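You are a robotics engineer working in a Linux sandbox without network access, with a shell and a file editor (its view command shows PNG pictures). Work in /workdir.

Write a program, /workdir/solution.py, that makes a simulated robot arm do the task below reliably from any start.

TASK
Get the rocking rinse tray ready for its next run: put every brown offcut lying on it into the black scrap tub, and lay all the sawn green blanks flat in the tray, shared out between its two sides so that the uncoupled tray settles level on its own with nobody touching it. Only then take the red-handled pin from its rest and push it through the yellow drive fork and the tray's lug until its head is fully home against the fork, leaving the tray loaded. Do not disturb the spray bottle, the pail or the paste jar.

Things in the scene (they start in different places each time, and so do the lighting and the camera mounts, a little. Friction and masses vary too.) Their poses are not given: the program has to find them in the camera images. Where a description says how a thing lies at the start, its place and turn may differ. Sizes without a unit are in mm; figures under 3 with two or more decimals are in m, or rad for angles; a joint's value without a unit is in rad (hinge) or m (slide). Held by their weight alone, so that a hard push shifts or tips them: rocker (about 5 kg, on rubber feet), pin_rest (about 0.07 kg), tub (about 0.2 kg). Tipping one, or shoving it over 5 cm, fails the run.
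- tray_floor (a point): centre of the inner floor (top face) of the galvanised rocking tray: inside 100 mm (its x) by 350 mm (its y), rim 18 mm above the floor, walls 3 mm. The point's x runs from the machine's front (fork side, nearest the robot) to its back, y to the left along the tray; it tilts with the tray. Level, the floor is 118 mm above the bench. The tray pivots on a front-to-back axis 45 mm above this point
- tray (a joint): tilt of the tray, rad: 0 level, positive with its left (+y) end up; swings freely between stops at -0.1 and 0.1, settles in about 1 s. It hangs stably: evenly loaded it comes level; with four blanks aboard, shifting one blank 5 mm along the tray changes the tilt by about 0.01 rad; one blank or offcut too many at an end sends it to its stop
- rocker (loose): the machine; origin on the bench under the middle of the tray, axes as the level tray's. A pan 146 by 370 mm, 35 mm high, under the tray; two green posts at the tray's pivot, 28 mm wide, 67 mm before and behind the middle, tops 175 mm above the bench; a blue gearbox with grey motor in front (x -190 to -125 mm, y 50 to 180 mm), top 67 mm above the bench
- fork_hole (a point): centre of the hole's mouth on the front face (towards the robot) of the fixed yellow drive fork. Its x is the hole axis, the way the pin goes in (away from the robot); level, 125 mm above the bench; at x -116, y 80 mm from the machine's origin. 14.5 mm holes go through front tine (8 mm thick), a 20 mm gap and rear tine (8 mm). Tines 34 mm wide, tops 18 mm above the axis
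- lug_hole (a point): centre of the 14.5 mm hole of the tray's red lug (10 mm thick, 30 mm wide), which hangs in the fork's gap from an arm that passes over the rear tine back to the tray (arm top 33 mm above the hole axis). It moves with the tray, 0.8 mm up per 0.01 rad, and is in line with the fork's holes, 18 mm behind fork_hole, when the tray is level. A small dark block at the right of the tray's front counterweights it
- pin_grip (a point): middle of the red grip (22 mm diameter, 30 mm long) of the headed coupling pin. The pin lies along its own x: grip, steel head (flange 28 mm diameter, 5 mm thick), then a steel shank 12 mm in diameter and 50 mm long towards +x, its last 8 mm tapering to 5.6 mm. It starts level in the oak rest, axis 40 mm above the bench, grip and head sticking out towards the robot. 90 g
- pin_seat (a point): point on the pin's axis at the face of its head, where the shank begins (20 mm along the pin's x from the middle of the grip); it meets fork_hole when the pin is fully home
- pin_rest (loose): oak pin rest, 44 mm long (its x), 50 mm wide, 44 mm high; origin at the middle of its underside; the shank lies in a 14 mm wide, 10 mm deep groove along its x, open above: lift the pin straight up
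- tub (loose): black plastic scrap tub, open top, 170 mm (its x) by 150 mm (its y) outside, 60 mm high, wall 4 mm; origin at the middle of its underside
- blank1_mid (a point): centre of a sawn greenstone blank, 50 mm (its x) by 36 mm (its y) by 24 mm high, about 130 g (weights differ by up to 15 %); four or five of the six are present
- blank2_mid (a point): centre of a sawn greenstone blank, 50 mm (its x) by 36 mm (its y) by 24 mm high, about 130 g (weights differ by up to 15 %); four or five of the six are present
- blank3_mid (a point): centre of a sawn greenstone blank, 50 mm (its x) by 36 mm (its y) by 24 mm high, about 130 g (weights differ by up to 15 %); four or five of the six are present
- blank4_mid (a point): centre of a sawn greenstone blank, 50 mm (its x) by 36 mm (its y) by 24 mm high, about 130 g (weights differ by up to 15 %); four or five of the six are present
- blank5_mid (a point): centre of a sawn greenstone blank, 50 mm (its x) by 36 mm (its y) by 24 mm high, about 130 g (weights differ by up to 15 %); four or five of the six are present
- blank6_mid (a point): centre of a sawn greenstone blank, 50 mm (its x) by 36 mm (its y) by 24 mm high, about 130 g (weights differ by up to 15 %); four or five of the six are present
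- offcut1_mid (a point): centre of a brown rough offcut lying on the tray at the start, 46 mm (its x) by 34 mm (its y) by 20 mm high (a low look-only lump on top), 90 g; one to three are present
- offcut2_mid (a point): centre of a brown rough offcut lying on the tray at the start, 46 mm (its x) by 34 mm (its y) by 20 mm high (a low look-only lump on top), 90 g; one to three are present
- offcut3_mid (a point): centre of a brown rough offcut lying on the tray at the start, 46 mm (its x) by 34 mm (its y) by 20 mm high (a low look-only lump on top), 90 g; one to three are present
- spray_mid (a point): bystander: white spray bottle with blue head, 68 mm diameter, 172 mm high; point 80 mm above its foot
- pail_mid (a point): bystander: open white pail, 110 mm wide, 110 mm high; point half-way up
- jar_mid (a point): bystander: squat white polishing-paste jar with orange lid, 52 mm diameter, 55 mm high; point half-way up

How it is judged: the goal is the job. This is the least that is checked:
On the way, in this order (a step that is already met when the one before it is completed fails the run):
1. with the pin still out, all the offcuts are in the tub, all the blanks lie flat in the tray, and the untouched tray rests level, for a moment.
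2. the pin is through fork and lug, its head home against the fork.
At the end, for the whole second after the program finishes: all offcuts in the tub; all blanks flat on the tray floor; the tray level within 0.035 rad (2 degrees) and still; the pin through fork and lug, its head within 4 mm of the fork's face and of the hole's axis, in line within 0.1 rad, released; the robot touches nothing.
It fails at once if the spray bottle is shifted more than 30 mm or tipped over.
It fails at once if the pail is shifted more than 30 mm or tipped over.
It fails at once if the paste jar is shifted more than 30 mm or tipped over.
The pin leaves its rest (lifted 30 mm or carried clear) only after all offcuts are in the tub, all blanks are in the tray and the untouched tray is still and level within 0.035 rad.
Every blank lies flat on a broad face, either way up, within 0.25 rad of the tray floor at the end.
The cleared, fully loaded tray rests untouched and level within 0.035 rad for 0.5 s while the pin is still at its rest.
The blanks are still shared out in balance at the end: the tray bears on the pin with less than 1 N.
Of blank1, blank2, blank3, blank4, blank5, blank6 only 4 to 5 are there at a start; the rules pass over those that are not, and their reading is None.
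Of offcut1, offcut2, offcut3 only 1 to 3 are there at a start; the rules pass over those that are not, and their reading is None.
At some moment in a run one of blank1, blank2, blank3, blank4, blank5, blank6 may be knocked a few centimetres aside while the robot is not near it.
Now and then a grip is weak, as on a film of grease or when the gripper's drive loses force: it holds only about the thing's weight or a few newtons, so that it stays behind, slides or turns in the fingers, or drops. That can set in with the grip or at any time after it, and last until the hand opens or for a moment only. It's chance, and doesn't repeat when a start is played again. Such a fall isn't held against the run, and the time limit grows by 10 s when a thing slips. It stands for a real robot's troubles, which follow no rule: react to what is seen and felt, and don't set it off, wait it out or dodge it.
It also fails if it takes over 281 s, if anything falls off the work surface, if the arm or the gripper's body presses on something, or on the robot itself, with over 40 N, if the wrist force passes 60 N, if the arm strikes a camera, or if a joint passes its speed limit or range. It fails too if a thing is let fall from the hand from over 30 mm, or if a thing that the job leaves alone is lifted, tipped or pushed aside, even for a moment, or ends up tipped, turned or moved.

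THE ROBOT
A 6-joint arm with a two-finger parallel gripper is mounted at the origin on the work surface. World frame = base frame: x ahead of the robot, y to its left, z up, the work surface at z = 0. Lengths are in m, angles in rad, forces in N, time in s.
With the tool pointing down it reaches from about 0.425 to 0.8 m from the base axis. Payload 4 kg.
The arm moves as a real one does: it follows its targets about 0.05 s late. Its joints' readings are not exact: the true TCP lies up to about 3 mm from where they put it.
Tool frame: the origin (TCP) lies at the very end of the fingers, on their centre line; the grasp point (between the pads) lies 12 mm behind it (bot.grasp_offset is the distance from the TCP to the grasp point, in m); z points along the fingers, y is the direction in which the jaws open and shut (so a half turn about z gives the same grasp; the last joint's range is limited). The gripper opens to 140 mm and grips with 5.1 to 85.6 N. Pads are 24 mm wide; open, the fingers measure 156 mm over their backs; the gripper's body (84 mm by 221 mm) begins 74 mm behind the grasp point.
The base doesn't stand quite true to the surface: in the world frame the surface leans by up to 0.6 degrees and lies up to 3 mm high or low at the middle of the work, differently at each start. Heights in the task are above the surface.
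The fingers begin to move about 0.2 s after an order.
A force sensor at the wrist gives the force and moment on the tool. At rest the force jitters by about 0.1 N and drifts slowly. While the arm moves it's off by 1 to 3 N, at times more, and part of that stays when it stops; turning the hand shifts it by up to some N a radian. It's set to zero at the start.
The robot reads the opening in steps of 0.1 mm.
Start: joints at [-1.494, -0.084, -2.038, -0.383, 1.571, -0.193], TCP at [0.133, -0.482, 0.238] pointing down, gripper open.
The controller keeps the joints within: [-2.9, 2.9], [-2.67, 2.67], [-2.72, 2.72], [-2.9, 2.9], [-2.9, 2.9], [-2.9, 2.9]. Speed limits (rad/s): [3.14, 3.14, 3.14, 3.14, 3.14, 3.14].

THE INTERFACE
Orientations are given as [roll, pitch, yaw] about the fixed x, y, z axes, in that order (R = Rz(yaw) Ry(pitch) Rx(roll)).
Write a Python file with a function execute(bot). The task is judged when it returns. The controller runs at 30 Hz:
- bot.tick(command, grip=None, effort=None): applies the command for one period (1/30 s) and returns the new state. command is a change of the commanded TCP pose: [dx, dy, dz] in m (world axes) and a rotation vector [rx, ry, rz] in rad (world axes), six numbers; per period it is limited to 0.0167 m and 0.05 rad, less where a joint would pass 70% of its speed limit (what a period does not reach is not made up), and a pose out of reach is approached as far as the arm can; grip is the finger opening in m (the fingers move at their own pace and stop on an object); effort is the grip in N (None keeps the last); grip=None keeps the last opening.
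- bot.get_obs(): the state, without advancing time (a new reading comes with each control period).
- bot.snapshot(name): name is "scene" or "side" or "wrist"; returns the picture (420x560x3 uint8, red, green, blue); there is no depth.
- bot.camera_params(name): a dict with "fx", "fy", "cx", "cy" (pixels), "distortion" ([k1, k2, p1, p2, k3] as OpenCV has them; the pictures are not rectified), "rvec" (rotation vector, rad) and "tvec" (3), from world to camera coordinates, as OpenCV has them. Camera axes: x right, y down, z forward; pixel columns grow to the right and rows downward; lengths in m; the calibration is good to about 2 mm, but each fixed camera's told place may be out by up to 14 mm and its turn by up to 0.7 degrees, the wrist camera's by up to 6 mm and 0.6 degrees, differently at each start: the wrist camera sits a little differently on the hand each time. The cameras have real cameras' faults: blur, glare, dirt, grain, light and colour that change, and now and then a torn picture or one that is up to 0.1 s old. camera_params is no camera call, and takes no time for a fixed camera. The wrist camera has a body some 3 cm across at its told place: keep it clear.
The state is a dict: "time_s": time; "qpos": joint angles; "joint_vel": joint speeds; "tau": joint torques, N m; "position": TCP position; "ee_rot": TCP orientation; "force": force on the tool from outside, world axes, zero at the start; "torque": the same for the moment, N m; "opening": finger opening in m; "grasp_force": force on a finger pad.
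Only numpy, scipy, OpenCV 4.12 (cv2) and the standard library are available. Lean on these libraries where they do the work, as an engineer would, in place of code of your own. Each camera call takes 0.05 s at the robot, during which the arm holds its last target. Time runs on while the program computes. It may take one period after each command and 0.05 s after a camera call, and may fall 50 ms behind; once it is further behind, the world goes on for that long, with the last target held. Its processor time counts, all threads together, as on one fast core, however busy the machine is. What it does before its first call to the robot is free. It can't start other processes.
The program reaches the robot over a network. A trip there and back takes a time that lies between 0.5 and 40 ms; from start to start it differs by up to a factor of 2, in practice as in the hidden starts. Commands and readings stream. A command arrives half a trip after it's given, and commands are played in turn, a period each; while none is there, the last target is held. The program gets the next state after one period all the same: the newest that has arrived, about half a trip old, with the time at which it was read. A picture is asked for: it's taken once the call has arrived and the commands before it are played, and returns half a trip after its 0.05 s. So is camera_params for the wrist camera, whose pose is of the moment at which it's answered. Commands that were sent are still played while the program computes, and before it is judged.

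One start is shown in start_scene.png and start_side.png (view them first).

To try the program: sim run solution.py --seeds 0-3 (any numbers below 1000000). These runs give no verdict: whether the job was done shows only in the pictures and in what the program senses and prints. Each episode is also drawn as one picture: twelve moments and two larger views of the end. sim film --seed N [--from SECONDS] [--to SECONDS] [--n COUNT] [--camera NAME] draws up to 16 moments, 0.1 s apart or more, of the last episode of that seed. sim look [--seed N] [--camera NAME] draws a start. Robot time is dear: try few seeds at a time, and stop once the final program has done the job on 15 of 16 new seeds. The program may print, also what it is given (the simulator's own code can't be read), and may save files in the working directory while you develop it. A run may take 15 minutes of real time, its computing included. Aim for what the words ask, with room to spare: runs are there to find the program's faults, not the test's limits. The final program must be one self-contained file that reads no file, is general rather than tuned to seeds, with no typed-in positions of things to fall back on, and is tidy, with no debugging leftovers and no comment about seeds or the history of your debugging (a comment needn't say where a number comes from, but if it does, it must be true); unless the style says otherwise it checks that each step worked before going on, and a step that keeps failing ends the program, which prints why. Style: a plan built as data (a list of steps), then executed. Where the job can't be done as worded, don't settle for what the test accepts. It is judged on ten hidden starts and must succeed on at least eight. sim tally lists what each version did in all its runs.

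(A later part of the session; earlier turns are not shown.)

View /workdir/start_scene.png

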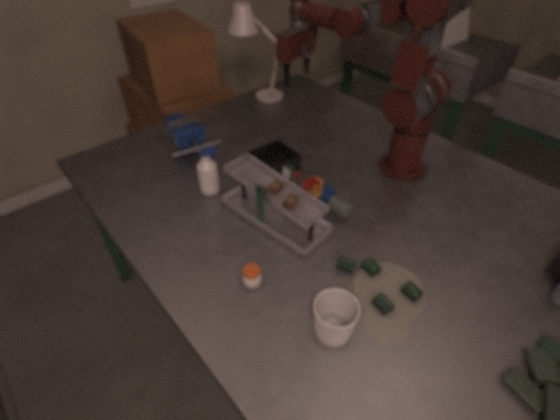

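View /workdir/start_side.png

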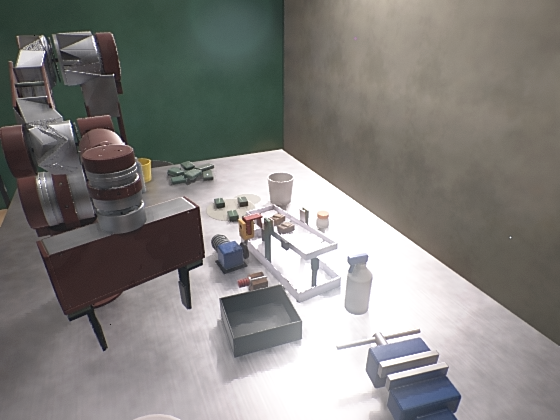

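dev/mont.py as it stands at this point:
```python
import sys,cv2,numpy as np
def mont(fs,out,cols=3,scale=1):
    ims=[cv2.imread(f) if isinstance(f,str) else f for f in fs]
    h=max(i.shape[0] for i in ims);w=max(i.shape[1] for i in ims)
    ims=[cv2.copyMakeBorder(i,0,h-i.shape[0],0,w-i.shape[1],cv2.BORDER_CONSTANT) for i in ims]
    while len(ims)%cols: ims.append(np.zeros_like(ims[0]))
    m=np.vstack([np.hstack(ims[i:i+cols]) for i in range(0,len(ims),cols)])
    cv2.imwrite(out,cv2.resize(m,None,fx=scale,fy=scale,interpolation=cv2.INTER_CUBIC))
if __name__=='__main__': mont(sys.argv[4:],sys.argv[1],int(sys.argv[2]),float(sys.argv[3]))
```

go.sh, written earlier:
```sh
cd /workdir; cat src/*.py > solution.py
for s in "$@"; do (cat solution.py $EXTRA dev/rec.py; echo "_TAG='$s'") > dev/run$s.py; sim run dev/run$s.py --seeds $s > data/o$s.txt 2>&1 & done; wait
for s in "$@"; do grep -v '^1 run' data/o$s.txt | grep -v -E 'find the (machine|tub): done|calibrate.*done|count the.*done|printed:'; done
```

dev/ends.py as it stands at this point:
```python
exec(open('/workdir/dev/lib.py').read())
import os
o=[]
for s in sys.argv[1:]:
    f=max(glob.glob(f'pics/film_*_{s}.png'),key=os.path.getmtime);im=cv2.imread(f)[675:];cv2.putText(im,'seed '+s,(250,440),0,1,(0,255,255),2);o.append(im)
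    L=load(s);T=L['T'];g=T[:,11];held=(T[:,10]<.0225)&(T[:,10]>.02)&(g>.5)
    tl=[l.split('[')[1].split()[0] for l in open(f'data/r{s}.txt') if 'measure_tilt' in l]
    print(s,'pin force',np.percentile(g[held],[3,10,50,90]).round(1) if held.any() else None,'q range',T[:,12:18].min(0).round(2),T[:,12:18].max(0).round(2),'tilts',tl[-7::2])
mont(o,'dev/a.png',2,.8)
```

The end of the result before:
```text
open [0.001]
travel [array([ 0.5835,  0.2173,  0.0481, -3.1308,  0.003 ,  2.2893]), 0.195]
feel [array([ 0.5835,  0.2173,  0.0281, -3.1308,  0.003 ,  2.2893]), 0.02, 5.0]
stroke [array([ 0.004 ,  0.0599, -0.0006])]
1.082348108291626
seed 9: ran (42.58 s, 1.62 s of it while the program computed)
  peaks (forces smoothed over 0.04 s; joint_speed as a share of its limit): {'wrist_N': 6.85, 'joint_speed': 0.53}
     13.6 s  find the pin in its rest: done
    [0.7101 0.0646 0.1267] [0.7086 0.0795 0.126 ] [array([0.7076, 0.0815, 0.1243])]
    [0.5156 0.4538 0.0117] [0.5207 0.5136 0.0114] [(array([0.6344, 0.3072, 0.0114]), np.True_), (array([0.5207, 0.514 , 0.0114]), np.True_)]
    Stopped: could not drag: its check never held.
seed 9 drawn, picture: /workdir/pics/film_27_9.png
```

```bash
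cd /workdir; cat src/*.py > solution.py; cat > dev/fin.sh <<'E'
cd /workdir
for s in "$@"; do sim run solution.py --seeds $s > data/f$s.txt 2>&1 & done; wait
for s in "$@"; do grep -v -E '^1 run|: done|printed:|drawn' data/f$s.txt | sed 's/peaks (.*): /peaks /'; done
E
cat > dev/ends.py <<'E'
import sys,glob,os,cv2;sys.path.insert(0,'dev')
from mont import mont
o=[]
for s in sys.argv[1:]:
    f=max(glob.glob(f'pics/film_*_{s}.png'),key=os.path.getmtime);F=cv2.imread(f);im=F[675:].copy();im[300:,:600]=0
    im[225:,:300]=F[:225,:300];im[225:,300:600]=F[450:675,900:];cv2.putText(im,s,(1100,440),0,1,(0,255,255),2);o.append(im)
mont(o,'dev/a.png',2,.83)
E
bash dev/fin.sh 100 101 102 103; bash dev/fin.sh 104 105 106 107; python3 dev/ends.py 10{0..7}
```

View /workdir/dev/a.png

```text
seed 100: ran (163.54 s, 3.98 s of it while the program computed)
  peaks {'wrist_N': 11.44, 'joint_speed': 0.56}
     96.5 s  lay the blanks in the tray: it slipped out of the fingers
    Ready: 2 offcut(s) in the tub, 5 blanks in the tray, tilt -0.005 rad, pin 0.5 mm from home.
seed 101: ran (143.9 s, 4.28 s of it while the program computed)
  peaks {'wrist_N': 8.62, 'joint_speed': 0.7}
    Ready: 3 offcut(s) in the tub, 4 blanks in the tray, tilt -0.006 rad, pin 0.9 mm from home.
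seed 102: ran (190.8 s, 5.5 s of it while the program computed)
  peaks {'wrist_N': 10.11, 'joint_speed': 0.67}
    Ready: 3 offcut(s) in the tub, 5 blanks in the tray, tilt -0.002 rad, pin 0.4 mm from home.
seed 103: ran (156.37 s, 4.8 s of it while the program computed)
  peaks {'wrist_N': 10.87, 'joint_speed': 0.59}
    Ready: 1 offcut(s) in the tub, 5 blanks in the tray, tilt +0.002 rad, pin 0.6 mm from home.
seed 104: ran (154.38 s, 4.12 s of it while the program computed)
  peaks {'wrist_N': 12.15, 'joint_speed': 0.51}
    Ready: 3 offcut(s) in the tub, 4 blanks in the tray, tilt +0.003 rad, pin 1.5 mm from home.
seed 105: ran (31.24 s, 1.49 s of it while the program computed)
  peaks {'wrist_N': 6.29, 'joint_speed': 0.59}
     28.8 s  take the level from the empty tray: the emptied tray does not hang level
     29.7 s  take the level from the empty tray: the emptied tray does not hang level
    Stopped: could not take the level from the empty tray: the emptied tray does not hang level.
seed 106: ran (148.92 s, 4.13 s of it while the program computed)
  peaks {'wrist_N': 9.48, 'joint_speed': 0.69}
     40.5 s  lay the blanks in the tray: it slipped out of the fingers
    Ready: 1 offcut(s) in the tub, 4 blanks in the tray, tilt -0.003 rad, pin 1.8 mm from home.
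seed 107: ran (125.12 s, 3.2 s of it while the program computed)
  peaks {'wrist_N': 10.58, 'joint_speed': 0.7}
    Ready: 1 offcut(s) in the tub, 4 blanks in the tray, tilt -0.002 rad, pin 0.9 mm from home.
```

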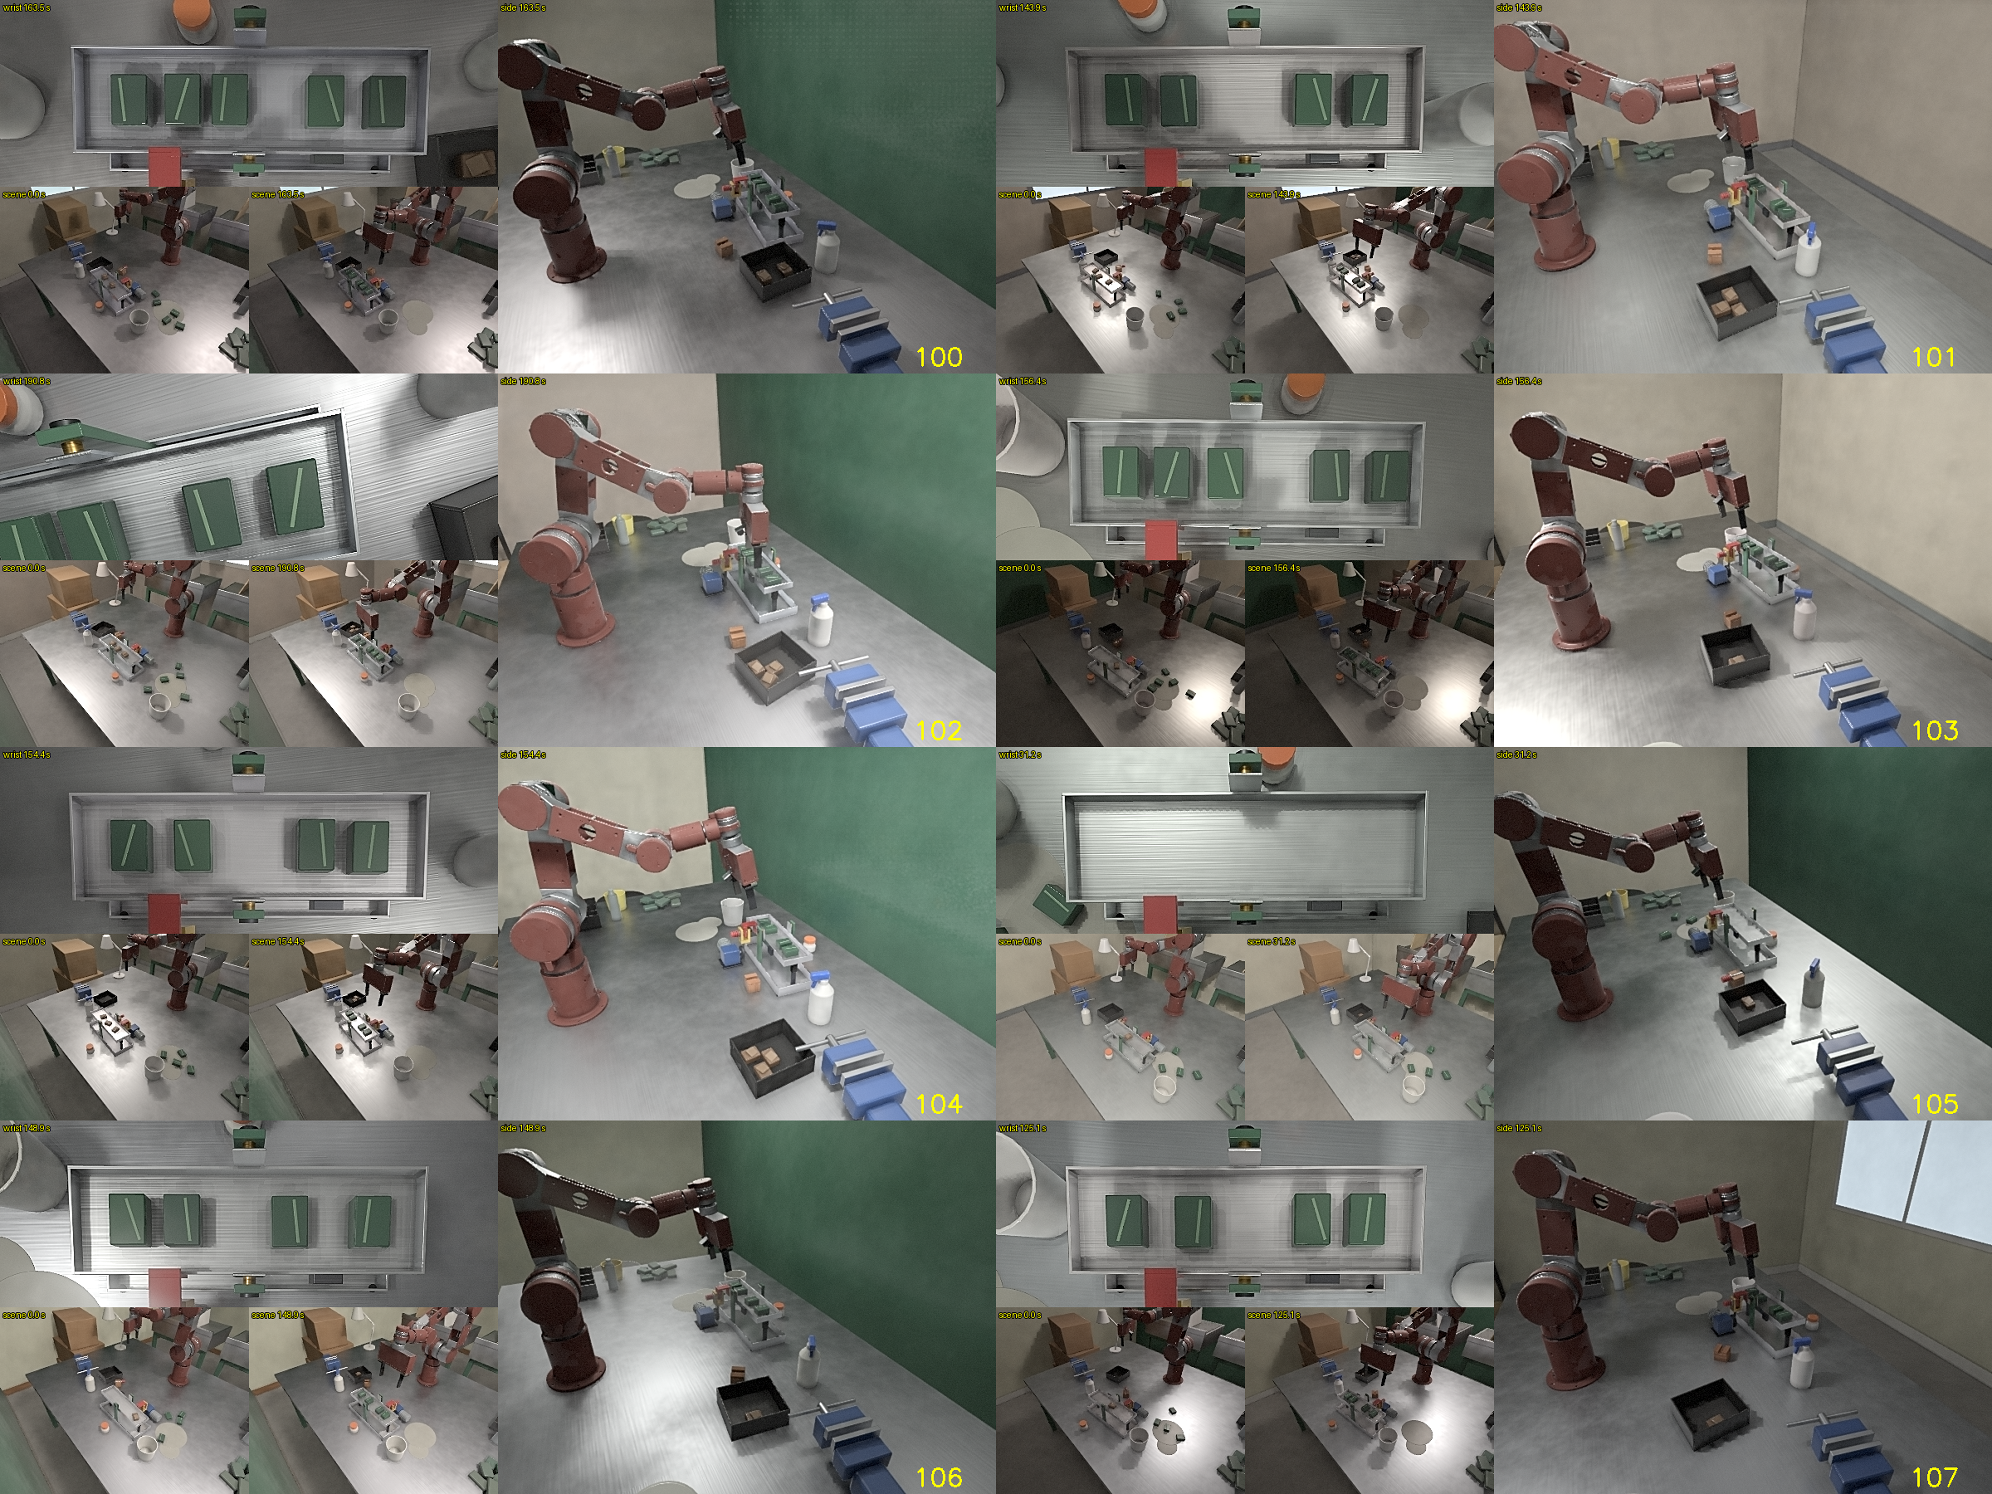

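```bash
cd /workdir && cat dev/go.sh dev/lib.py && cat src/b_vision.py | sed -n 1,420p
```

```bash
cd /workdir && cat src/d_job.py | sed -n 1,420p
```

```bash
cd /workdir && cat src/d_job.py | sed -n 420,900p; echo 'PLAN=PLAN[:7]' > dev/short.py; EXTRA=dev/short.py bash dev/go.sh 105; cat data/r105.txt
```

```text
cd /workdir; cat src/*.py > solution.py
for s in "$@"; do (cat solution.py $EXTRA dev/rec.py; echo "_TAG='$s'") > dev/run$s.py; sim run dev/run$s.py --seeds $s > data/o$s.txt 2>&1 & done; wait
for s in "$@"; do grep -v '^1 run' data/o$s.txt | grep -v -E 'find the (machine|tub): done|calibrate.*done|count the.*done|printed:'; done
import pickle,sys,time,glob
sys.path.insert(0,'/workdir/dev')
from mont import mont
for f in sorted(glob.glob('/workdir/src/*.py')): exec(compile(open(f).read(),f,'exec'))
np.set_printoptions(precision=4,suppress=True,linewidth=160)
cv2.setNumThreads(1)
def p6(T): return np.r_[T[:3,3],Rotation.from_matrix(T[:3,:3]).as_euler('xyz')]
def draw(v,bodies,s=2,match=True):
    im=cv2.resize((255*(v.rgb.clip(0,255)/255)**.7).astype('uint8')[...,::-1],None,fx=s,fy=s,interpolation=cv2.INTER_CUBIC)
    P=lambda p:tuple((((p+.5)*s-.5)*16).round().astype(int).clip(-1e6,1e6).astype(int).tolist())
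    for solids,pose in bodies:
        for so in solids:
            sh=so.outline(origin(inv(pose)@v.pose))
            for m,d in zip(so.middles[sh],so.spans[sh]):
                a,b=v.project(apply(pose,[m-d*.3,m+d*.3]));cv2.line(im,P(a),P(b),(255,255,0) if so.colour else (255,0,0),1,cv2.LINE_AA,4)
    if match:
        for m in match_edges(v,v.pose,bodies,2)[0]:
            for p in m.pixels: cv2.circle(im,P(p),20,(255,0,255),-1,cv2.LINE_AA,4)
    return im
def toolof(o): return frame(*o['position'],*o['ee_rot'])
def load(tag,cal=True):
    L=pickle.load(open(f'/workdir/data/r{tag}.pkl','rb'));cam=Camera(L['cam'],L['tool0']);L['m0']=cam.mount.copy()
    if cal: cam.mount=L['mount']
    L['camera']=cam;L['T']=np.array(L['ticks'])
    L['v']=lambda i,m=.005:View(cam,L['views'][i]['img'],L['views'][i]['tool'],L['views'][i]['opening'],m)
    return L
def ticks(L,a,b,k=1):
    for r in L['T'][(L['T'][:,0]>=a)&(L['T'][:,0]<=b)][::k]: print(f"{r[0]:.2f}",(r[1:4]*1e3).round(1),((r[4:7]-r[1:4])*1e3).round(1),r[7:10].round(1),round(r[10]*1e3,1),round(r[11],1))
def fakejob(L):
    class B:
        grasp_offset=.0115
        def get_obs(s): return dict(position=origin(L['tool0']),ee_rot=p6(L['tool0'])[3:],opening=.14,time_s=0)
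        def camera_params(s,n): return L['cam']
    j=Job(B());j.camera=L['camera'];j.machine=L['machine'];j.tub=L['tub'];return j
# ---------------------------------------------------------------- pictures

class Camera:
    """The wrist camera: its lens, and its mount on the tool as far as that is known."""

    CLEAR_ROWS = 305  # the gripper's body can cover the picture below this row

    def __init__(self, params, tool):
        self.matrix = np.array([[params["fx"], 0, params["cx"]], [0, params["fy"], params["cy"]], [0, 0, 1]])
        self.maps = cv2.initUndistortRectifyMap(
            self.matrix, np.asarray(params["distortion"]), None, self.matrix, (560, 420), cv2.CV_32FC1)
        from_world = frame(*params["tvec"])
        from_world[:3, :3] = Rotation.from_rotvec(np.array(params["rvec"])).as_matrix()
        self.mount = inv(from_world @ tool)

    def pixels(self, points):
        scaled = points @ self.matrix.T
        return scaled[..., :2] / scaled[..., 2:].clip(1e-3)


class View:
    """A rectified, white-balanced wrist picture and the tool pose it was taken from.

    The fingers, grown by the margin, are left out of the clear part of the picture.
    """

    def __init__(self, camera, picture, tool, opening, margin):
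        self.camera, self.tool, self.opening = camera, tool, opening
        rgb = cv2.remap(picture.astype(np.float32), *camera.maps, cv2.INTER_LINEAR, borderMode=cv2.BORDER_REPLICATE)
        sample = rgb[:camera.CLEAR_ROWS:5, ::5].reshape(-1, 3)
        sample = np.vstack([sample[(sample.max(1) < 240) & (sample.min(1) > 15)], np.ones(3, np.float32)])
        self.rgb = cv2.GaussianBlur(rgb, (0, 0), 0.7) / np.median(sample / sample.mean(1, keepdims=True), axis=0)
        self.hsv = cv2.cvtColor(self.rgb + 4, cv2.COLOR_RGB2HSV)
        self.brightness = np.log(cv2.cvtColor(self.rgb, cv2.COLOR_RGB2GRAY) + 10)
        self.clear = np.zeros(rgb.shape[:2], np.float32)
        self.clear[2:camera.CLEAR_ROWS, 2:-2] = 1
        for low, high in hand_boxes(opening)[:2]:
            corners = list(product(*zip(low - margin, high + margin)))
            cv2.fillConvexPoly(self.clear, self.silhouette(apply(tool, corners)), 0)
        self.tints = {}

    @property
    def pose(self):
        return self.tool @ self.camera.mount

    def project(self, points):
        return self.camera.pixels(apply(inv(self.pose), points))

    def silhouette(self, corners):
        return cv2.convexHull(self.project(corners).round().astype(np.int32))

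    def on_plane(self, pixels, plane):
        """The world points where the pixels' rays meet the xy plane of the given frame."""
        pixels = np.asarray(pixels, float)
        local = inv(plane) @ self.pose
        rays = np.insert(pixels, 2, 1.0, axis=-1) @ (local[:3, :3] @ inv(self.camera.matrix)).T
        return apply(plane, origin(local) - rays * local[Z, 3] / rays[..., 2:])

    def sees(self, points):
        return bool(sample_at(self.clear, self.project(np.atleast_2d(points))[None]).min() > 0.5)

    def tint(self, colour):
        """Saturation where the hue is that of the colour, fading to nothing where it is not."""
        if colour not in self.tints:
            middle, spread = HUES[colour]
            off = np.abs(self.hsv[..., 0] - middle)
            off = np.minimum(off, 360 - off)
            self.tints[colour] = self.hsv[..., 1] * np.clip(2.5 - 2 * off / spread, 0, 1) * self.clear
        return self.tints[colour]

    def ridges(self):
        """Thin bright lines, such as rims, from 0 to 1."""
        peaks = cv2.morphologyEx(self.brightness, cv2.MORPH_TOPHAT, np.ones((7, 7), np.uint8))
        return np.clip(peaks / 0.15, 0, 1) * self.clear

    def patches(self, colour, least_tint, least_pixels):
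        """The pixels of each connected patch of a colour, largest first."""
        mask = (cv2.blur(self.tint(colour), (3, 3)) > least_tint).astype(np.uint8)
        mask = cv2.morphologyEx(mask, cv2.MORPH_CLOSE, np.ones((3, 3), np.uint8))
        count, labels, stats, _ = cv2.connectedComponentsWithStats(mask)
        large = [i for i in range(1, count) if stats[i, cv2.CC_STAT_AREA] >= least_pixels]
        return sorted((np.argwhere(labels == i)[:, ::-1] for i in large), key=len, reverse=True)

    def footprint(self, pixels, plane):
        """The least rectangle round a patch on a plane: its pose (x the long way), length and width."""
        flat = apply(inv(plane), self.on_plane(pixels, plane))[:, :2]
        middle, sides, angle = cv2.minAreaRect(flat.astype(np.float32))
        turn = np.radians(angle) + (np.pi / 2 if sides[0] < sides[1] else 0)
        return plane @ frame(*middle, yaw=turn), max(sides), min(sides)


def sample_at(image, pixels):
    return cv2.remap(image, pixels.astype(np.float32), None, cv2.INTER_LINEAR)


# ---------------------------------------------------------------- fitting models to pictures

Match = namedtuple("Match", "view body points pixels normals")
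Fit = namedtuple("Fit", "values support")


def find_edges(view, middles, spans, normals, colour, reach):
    """Search across each edge piece for the real edge; gives its offset in pixels and whether it was found."""
    offsets = np.arange(-reach - 3, reach + 3.1, 0.5)
    along = np.linspace(-0.4, 0.4, 5)
    grid = (middles[:, None, None] + along[:, None, None] * spans[:, None, None]
            + offsets[:, None] * normals[:, None, None]).reshape(-1, len(offsets), 2)

    def profile(image):
        values = sample_at(image, grid)
        return values.reshape(len(middles), len(along), *values.shape[1:]).mean(1)

    def fall(values, width):
        return np.roll(values, width, 1) - np.roll(values, -width, 1)

    if colour in HUES:
        strength = norm(fall(profile(view.rgb), 1), axis=2)
        tint_fall = fall(profile(view.tint(colour)), 4)
        best_nearby = (strength * (tint_fall > 0.04)).max(1, keepdims=True) + 1e-6
        score = tint_fall / 0.04 * np.sqrt(np.minimum(strength / best_nearby, 1))
    else:
        colours = profile(view.rgb)
        rise = -fall(colours, 1)
        strength = rise.mean(2) if colour == "black" else np.sqrt(rise.mean(2) ** 2 + 3 * rise.var(2))
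        score = strength / (colours.mean(2) + 10) / 0.04
    peaks = (strength >= np.roll(strength, 1, 1)) & (strength > np.roll(strength, -1, 1))
    peaks &= (np.abs(offsets) <= reach) & (score > 1)
    if colour != "black":
        peaks &= profile(view.clear).min(1, keepdims=True) > 0.99
    best = (peaks * score * np.exp(-0.5 * (offsets / reach) ** 2)).argmax(1)
    rows = np.arange(len(best))
    left, top, right = (strength[rows, (best + k) % len(offsets)] for k in (-1, 0, 1))
    return offsets[best] + 0.25 * (right - left) / (2 * top - left - right + 1e-9), peaks[rows, best]


def match_edges(view, camera_pose, bodies, reach):
    """Pair the visible edge pieces of bodies [(solids, pose)] with edges in the picture."""
    matches, sought = [], 0
    to_camera = [inv(camera_pose) @ pose for _, pose in bodies]
    from_camera = [inv(pose) for pose in to_camera]
    parts = [(body, solid) for body, (solids, _) in enumerate(bodies) for solid in solids]
    for body, solid in parts:
        if solid.colour is None or (solid.colour == "steel" and reach > 4):  # grey edges are easily mistaken
            continue
        shown = solid.outline(origin(from_camera[body]))
        ahead = apply(to_camera[body], solid.middles)
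        for other_body, other in parts:
            if other is not solid:
                back = from_camera[other_body]
                shown[shown] = ~other.hides(apply(back, ahead[shown]), origin(back))
        if not shown.any():
            continue
        points = solid.middles[shown]
        middles = view.camera.pixels(ahead[shown])
        spans = view.camera.pixels(apply(to_camera[body], points + solid.spans[shown])) - middles
        centre = view.camera.pixels(apply(to_camera[body], solid.corners.mean(0)))
        normals = spans[:, ::-1] * (1, -1) / (norm(spans, axis=1, keepdims=True) + 1e-9)
        normals *= np.sign(((middles - centre) * normals).sum(1, keepdims=True))
        offsets, found = find_edges(view, middles, spans, normals, solid.colour, reach)
        long_enough = norm(spans, axis=1) > 2.5
        found &= long_enough
        sought += long_enough.sum()
        pixels = middles + offsets[:, None] * normals
        matches.append(Match(view, body, points[found], pixels[found], normals[found]))
    return matches, sought


def fit_edges(views, bodies_at, spreads, reaches=(6, 3, 2), mount_at=None, fixed_errors=None):
    """Find the parameters for which the model's edges lie on the pictures' edges.

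    bodies_at(values) gives the model as [(solids, pose)], and spreads says how far each parameter is
    likely to be from zero. The support of the fit is the share of its edge pieces that were found.
    """
    spreads = np.asarray(spreads, float)
    mount_at = mount_at or (lambda values: views[0].camera.mount)

    def errors(values):
        poses, unmount = [pose for _, pose in bodies_at(values)], inv(mount_at(values))
        found = [((m.view.camera.pixels(apply(unmount @ to_tool[m.view] @ poses[m.body], m.points)) - m.pixels)
                  * m.normals).sum(1) for m in matches]
        return np.concatenate([np.zeros(0), *found])

    def residuals(scaled):
        edges = errors(scaled * spreads)
        edges = edges / (1 + (edges / (0.3 * reach)) ** 2) ** 0.35
        return np.concatenate([edges, scaled, fixed_errors(scaled * spreads) if fixed_errors else []])

    to_tool = {view: inv(view.tool) for view in views}
    values = np.zeros(len(spreads))
    for reach in reaches:
        matches, sought = [], 0
        for view in views:
            found, count = match_edges(view, view.tool @ mount_at(values), bodies_at(values), reach)
            matches += found
            sought += count
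        values = least_squares(residuals, values / spreads, method="lm", ftol=1e-3).x * spreads
    return Fit(values, (np.abs(errors(values)) < 1.0).sum() / max(sought, 1))


def fit_pose(views, solids, guess, spreads, reaches=(6, 3, 2), around=()):
    """Refine the pose of one body along the axes in spreads {axis: spread}; gives pose and support."""
    def pose_at(values):
        change = np.zeros(6)
        change[list(spreads)] = values
        return guess @ frame(*change)

    fit = fit_edges(views, lambda values: [(solids, pose_at(values)), *around], list(spreads.values()), reaches)
    return pose_at(fit.values), fit.support


def machine_bodies(machine, tilt):
    return [(MACHINE, machine), (TRAY, tray_pose(machine, tilt))]


# ---------------------------------------------------------------- finding things

def find_machine(view):
    """The machine's pose, the tray's tilt and the support for them, starting from the lug's red arm."""
    def top_of(solid):
        return np.append(solid.corners.mean(0)[:2], solid.corners[:, Z].max())

    tints = {colour: cv2.GaussianBlur(view.tint(colour), (0, 0), blur) for colour, blur in (("green", 4), ("blue", 12))}

    def likeness(guess):
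        return sum(sample_at(tints[part.colour], view.project(apply(guess[0], [[top_of(part)]]))).item()
                   for part in (*POSTS, GEARBOX))

    guesses = []
    for patch in view.patches("red", 0.2, 500)[:2]:
        for tilt in (-TILT_STOP, 0, TILT_STOP):
            lever = apply(tray_pose(frame(), tilt), top_of(LUG_ARM))
            seen = origin(view.footprint(patch, frame(z=lever[Z]))[0])
            for yaw in heading(seen) + np.arange(-0.9, 0.9, 0.025):
                guesses.append((frame(*seen, yaw=yaw) @ frame(*-lever), tilt))
    if not guesses:
        return None, 0.0, 0.0
    machine, tilt = max(guesses, key=likeness)
    fit = fit_edges([view], lambda v: machine_bodies(machine @ frame(*v[:3], yaw=v[3]), tilt + v[4]),
                    [8 * MM, 8 * MM, 4 * MM, 0.05, 0.05], (12, 8, 5, 3, 2))
    return machine @ frame(*fit.values[:3], yaw=fit.values[3]), tilt + fit.values[4], fit.support


def fingertip_errors(views):
    """How far the open fingers' tips are from where a given camera mount would show them, as a function."""
    camera, gap = views[0].camera, views[0].opening / 2 + 0.55 * MM  # the pads' edges are rounded
    tips = np.array([(x * MM, side * gap, 0) for side in (-1, 1) for x in (-3, 0, 3)])
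    middles = camera.pixels(apply(inv(camera.mount), tips))
    spans = camera.pixels(apply(inv(camera.mount), tips + (3 * MM, 0, 0))) - middles
    normals = spans[:, ::-1] * (1, -1) / norm(spans, axis=1, keepdims=True)
    normals *= np.sign(((middles.mean(0) - middles) * normals).sum(1, keepdims=True))
    offsets, found = zip(*(find_edges(view, middles, spans, normals, "black", 8) for view in views))
    offsets = np.ma.median(np.ma.array(offsets, mask=~np.array(found)), axis=0)
    pixels = middles + offsets.filled(0)[:, None] * normals
    weights = 2.0 * np.any(found, axis=0)
    return lambda mount: weights * ((camera.pixels(apply(inv(mount), tips)) - pixels) * normals).sum(1)


def fit_mount(views, machine, tilt):
    """Calibrate the camera's mount on views of the machine; gives machine pose, tilt and support."""
    camera = views[0].camera
    spreads = [6 * MM] * 3 + [0.006, 0.006, 0.03, 0.03] + [4 * MM] * 3 + [0.007] * 3
    for reaches, use_fingers in (((16, 10, 6), False), ((5, 3, 2, 2), True)):
        tips = fingertip_errors(views) if use_fingers else (lambda mount: [])

        def mount_at(values):
            return camera.mount @ frame(*values[7:])

        fit = fit_edges(views, lambda v: machine_bodies(machine @ frame(*v[:6]), tilt + v[6]),
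                        spreads, reaches, mount_at, lambda v: tips(mount_at(v)))
        machine, tilt, camera.mount = machine @ frame(*fit.values[:6]), tilt + fit.values[6], mount_at(fit.values)
    return machine, tilt, fit.support


def measure_tilt(view, machine):
    """The tray's tilt against the fixed parts of the machine, and the support for it."""
    def matched(tilt):
        matches, _ = match_edges(view, view.pose, [([TROUGH, INNER_RIM], tray_pose(machine, tilt))], 1)
        return sum(len(match.points) for match in matches)

    tilt = max(np.linspace(-TILT_STOP, TILT_STOP, 21), key=matched)
    fit = fit_edges([view], lambda v: machine_bodies(machine @ frame(*v[:3], yaw=v[3]), tilt + v[4]),
                    [0.3 * MM, 0.3 * MM, 0.5 * MM, 0.002, 0.03], (2, 1.5, 1.5))
    return tilt + fit.values[4], fit.support


def within(view, pixel, plane, half_sizes):
    """Whether a pixel shows a point of the rectangle about the plane's origin."""
    return bool((np.abs(apply(inv(plane), view.on_plane(pixel, plane))[:2]) < half_sizes).all())


def find_blue_things(view, machine):
    """Names and obstacle points for the spray bottle, by its blue head, and for the larger blue vice."""
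    for patch in view.patches("blue", 0.25, 300):
        if within(view, patch.mean(0), machine @ frame(*GEARBOX.corners.mean(0)), (0.07, 0.07)):
            continue
        head, length, width = view.footprint(patch, raised(machine, SPRAY_HEIGHT))
        surround = apply(head, np.array(list(product((-length, length), (-width, width), [0]))) * 0.55)
        if length > 80 * MM:
            yield "vice", view.on_plane(patch[::20], raised(machine, 0.1))
        elif length > 35 * MM and view.sees(surround):
            yield "spray", column_points(origin(head), SPRAY_RADIUS + 12 * MM)


def fit_pin_rest(view, grip, bench):
    """The pose of the oak rest next to the pin's grip, and the support for it."""
    top = raised(bench, PIN_REST.corners[:, Z].max())
    oak = view.on_plane(np.argwhere(view.tint("brown") > 0.15)[:, ::-1], top)
    oak = oak[norm(oak - grip, axis=1) < 80 * MM]
    if not len(oak):
        return None, 0.0
    guess = frame(*grip, yaw=heading(oak.mean(0) - grip)) @ inv(PIN_IN_REST)
    return fit_pose([view], [top_face(PIN_REST)], guess, {X: 4 * MM, Y: 4 * MM, YAW: 0.15})


def find_jar(view, bench):
    """The jar's pose, from its round orange lid, or None."""
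    for patch in view.patches("orange", 0.25, 400):
        lid, length, width = view.footprint(patch, raised(bench, JAR_HEIGHT))
        _, radius = cv2.minEnclosingCircle(patch.astype(np.float32))
        if 46 * MM < width and length < 64 * MM and len(patch) > 0.85 * np.pi * radius ** 2:
            return raised(lid, -JAR_HEIGHT)
    return None


def fit_pin(views, patches, bench):
    """The pose of the pin, and the support for it, from the patches that its red grip makes in two views."""
    def matched(pose):
        return sum(len(match.points) for view in views for match in match_edges(view, view.pose, [(PIN, pose)], 2)[0])

    projections = [view.camera.matrix @ inv(view.pose)[:3] for view in views]
    point = cv2.triangulatePoints(*projections, *(patch.mean(0) for patch in patches)).ravel()
    middle = apply(inv(bench), point[:3] / point[3])
    postures = [posture for posture in PIN_POSTURES if abs(posture[0] - middle[Z]) < 5 * MM]
    height, pitch = postures[0] if postures else (middle[Z], 0.0)
    free = {X: 3 * MM, Y: 3 * MM, YAW: 0.1, **({Z: 0.5 * MM} if postures else {Z: 3 * MM, PITCH: 0.2})}
    guesses = [bench @ frame(*middle[:2], height, pitch=pitch, yaw=yaw) for yaw in np.arange(0, 2 * np.pi, 0.12)]
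    return max((fit_pose(views, PIN, guess, free, (4, 3, 2)) for guess in sorted(guesses, key=matched)[-4:]),
               key=lambda fit: fit[1])


def fit_held_pin(view, expected):
    """The pose of the pin between the fingers, where it can slide and droop, and the support for it."""
    free, reaches = {X: 2 * MM, Y: 0.7 * MM, YAW: 0.03}, (4, 4, 3, 2)
    level = fit_pose([view], PIN, expected, free, reaches)
    drooping = max((fit_pose([view], PIN, expected @ frame(pitch=pitch), {**free, Z: 1 * MM, PITCH: 0.2}, reaches)
                    for pitch in (0.1, 0.2, 0.3, 0.4, 0.5)), key=lambda fit: fit[1])
    droop = -(inv(expected) @ drooping[0])[Z, X]
    return drooping if droop > 0.08 and drooping[1] > 1.2 * level[1] else level


def plan_slopes(view, plane, cell):
    """The view redrawn as a map of a plane: each cell's brightness slope (at most 1 long) and world point."""
    middle = apply(inv(plane), view.on_plane((280, 150), plane))
    steps = np.arange(-0.4, 0.4, cell)
    points = apply(plane, middle + np.stack(np.meshgrid(steps, steps, 0), -1)[:, :, 0])
    brightness, clear = cv2.split(sample_at(np.dstack([view.brightness, view.clear]), view.project(points)))
    slope = np.dstack(np.gradient(cv2.GaussianBlur(brightness, (0, 0), 1.0))[::-1])
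    weight = cv2.erode(clear, np.ones((5, 5), np.uint8)) / (norm(slope, axis=2) + 0.04)
    return slope * weight[..., None], points


def find_tub(view, bench):
    """The tub's pose and a score, from its rim: a rectangle that is dark inside along all four sides."""
    cell, size = 3 * MM, 85
    slope, points = plan_slopes(view, raised(bench, TUB_HEIGHT), cell)
    best = (None, 0.0)
    for yaw in np.arange(0, np.pi, np.pi / 36):
        turn = frame(yaw=yaw)[:2, :2]
        template = np.zeros((size, size, 2), np.float32)
        for normal, along in product(np.array([(1, 0), (-1, 0), (0, 1), (0, -1)]), np.linspace(-0.95, 0.95, 25)):
            column, row = (turn @ ((normal + along * normal[::-1]) * TUB_HALF) / cell).round().astype(int) + size // 2
            template[row, column] = turn @ normal / 100
        _, score, _, (column, row) = cv2.minMaxLoc(cv2.matchTemplate(slope, template, cv2.TM_CCORR))
        if score > best[1]:
            best = (raised(frame(*points[row + size // 2, column + size // 2], yaw=yaw), -TUB_HEIGHT), score)
    return best


def find_pail(view, bench):
    """The middle of the pail's rim and a score: the rim is a round edge, and mostly a thin bright line."""
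    cell, size = 2 * MM, 71
    slope, points = plan_slopes(view, raised(bench, PAIL_HEIGHT), cell)
    rows, columns = np.indices((size, size)) - size // 2
    off = np.hypot(rows, columns) - PAIL_RADIUS / cell
    edge, line, beside = np.abs(off) < 0.8, np.abs(off + 1) < 1, np.abs(np.abs(off + 1) - 4.5) < 1.5
    bearing, radial = 2 * np.arctan2(slope[..., 1], slope[..., 0]), 2 * np.arctan2(rows, columns)
    scores = cv2.filter2D(sample_at(view.ridges(), view.project(points)), -1, line / line.sum() - beside / beside.sum())
    for wave in (np.cos, np.sin):
        scores += cv2.filter2D(norm(slope, axis=2) * wave(bearing), -1, edge * wave(radial) / edge.sum())
    _, score, _, (column, row) = cv2.minMaxLoc(scores)
    return points[row, column], score


class Block(namedtuple("Block", "pose solid score seen_from", defaults=[0.0, None])):
    """A blank or an offcut; the pose is that of its middle, with z up from what it rests on."""

    @property
    def size(self):
        return np.ptp(self.solid.corners, axis=0)

    @property
    def corners(self):
        return apply(self.pose, self.solid.corners)

    @property
    def flat(self):
        return self.size.argmin() == Z


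def block_patches(view, colour, lookalikes):
    """Patches of a colour, each cut out halfway between its own tint and that of its surroundings."""
    tint = cv2.morphologyEx(cv2.blur(view.tint(colour), (3, 3)), cv2.MORPH_CLOSE, np.ones((3, 3), np.uint8))
    for solid, pose in lookalikes:
        outline = view.silhouette(apply(pose, solid.corners))
        cv2.polylines(cv2.fillConvexPoly(tint, outline, 0), [outline], True, 0, 4)
    cores = cv2.erode(cv2.blur(tint, (7, 7)), np.ones((5, 5), np.uint8))
    taken = np.zeros(tint.shape, bool)
    for _ in range(20):
        _, peak, _, (column, row) = cv2.minMaxLoc(cores)
        if peak < 0.07:
```

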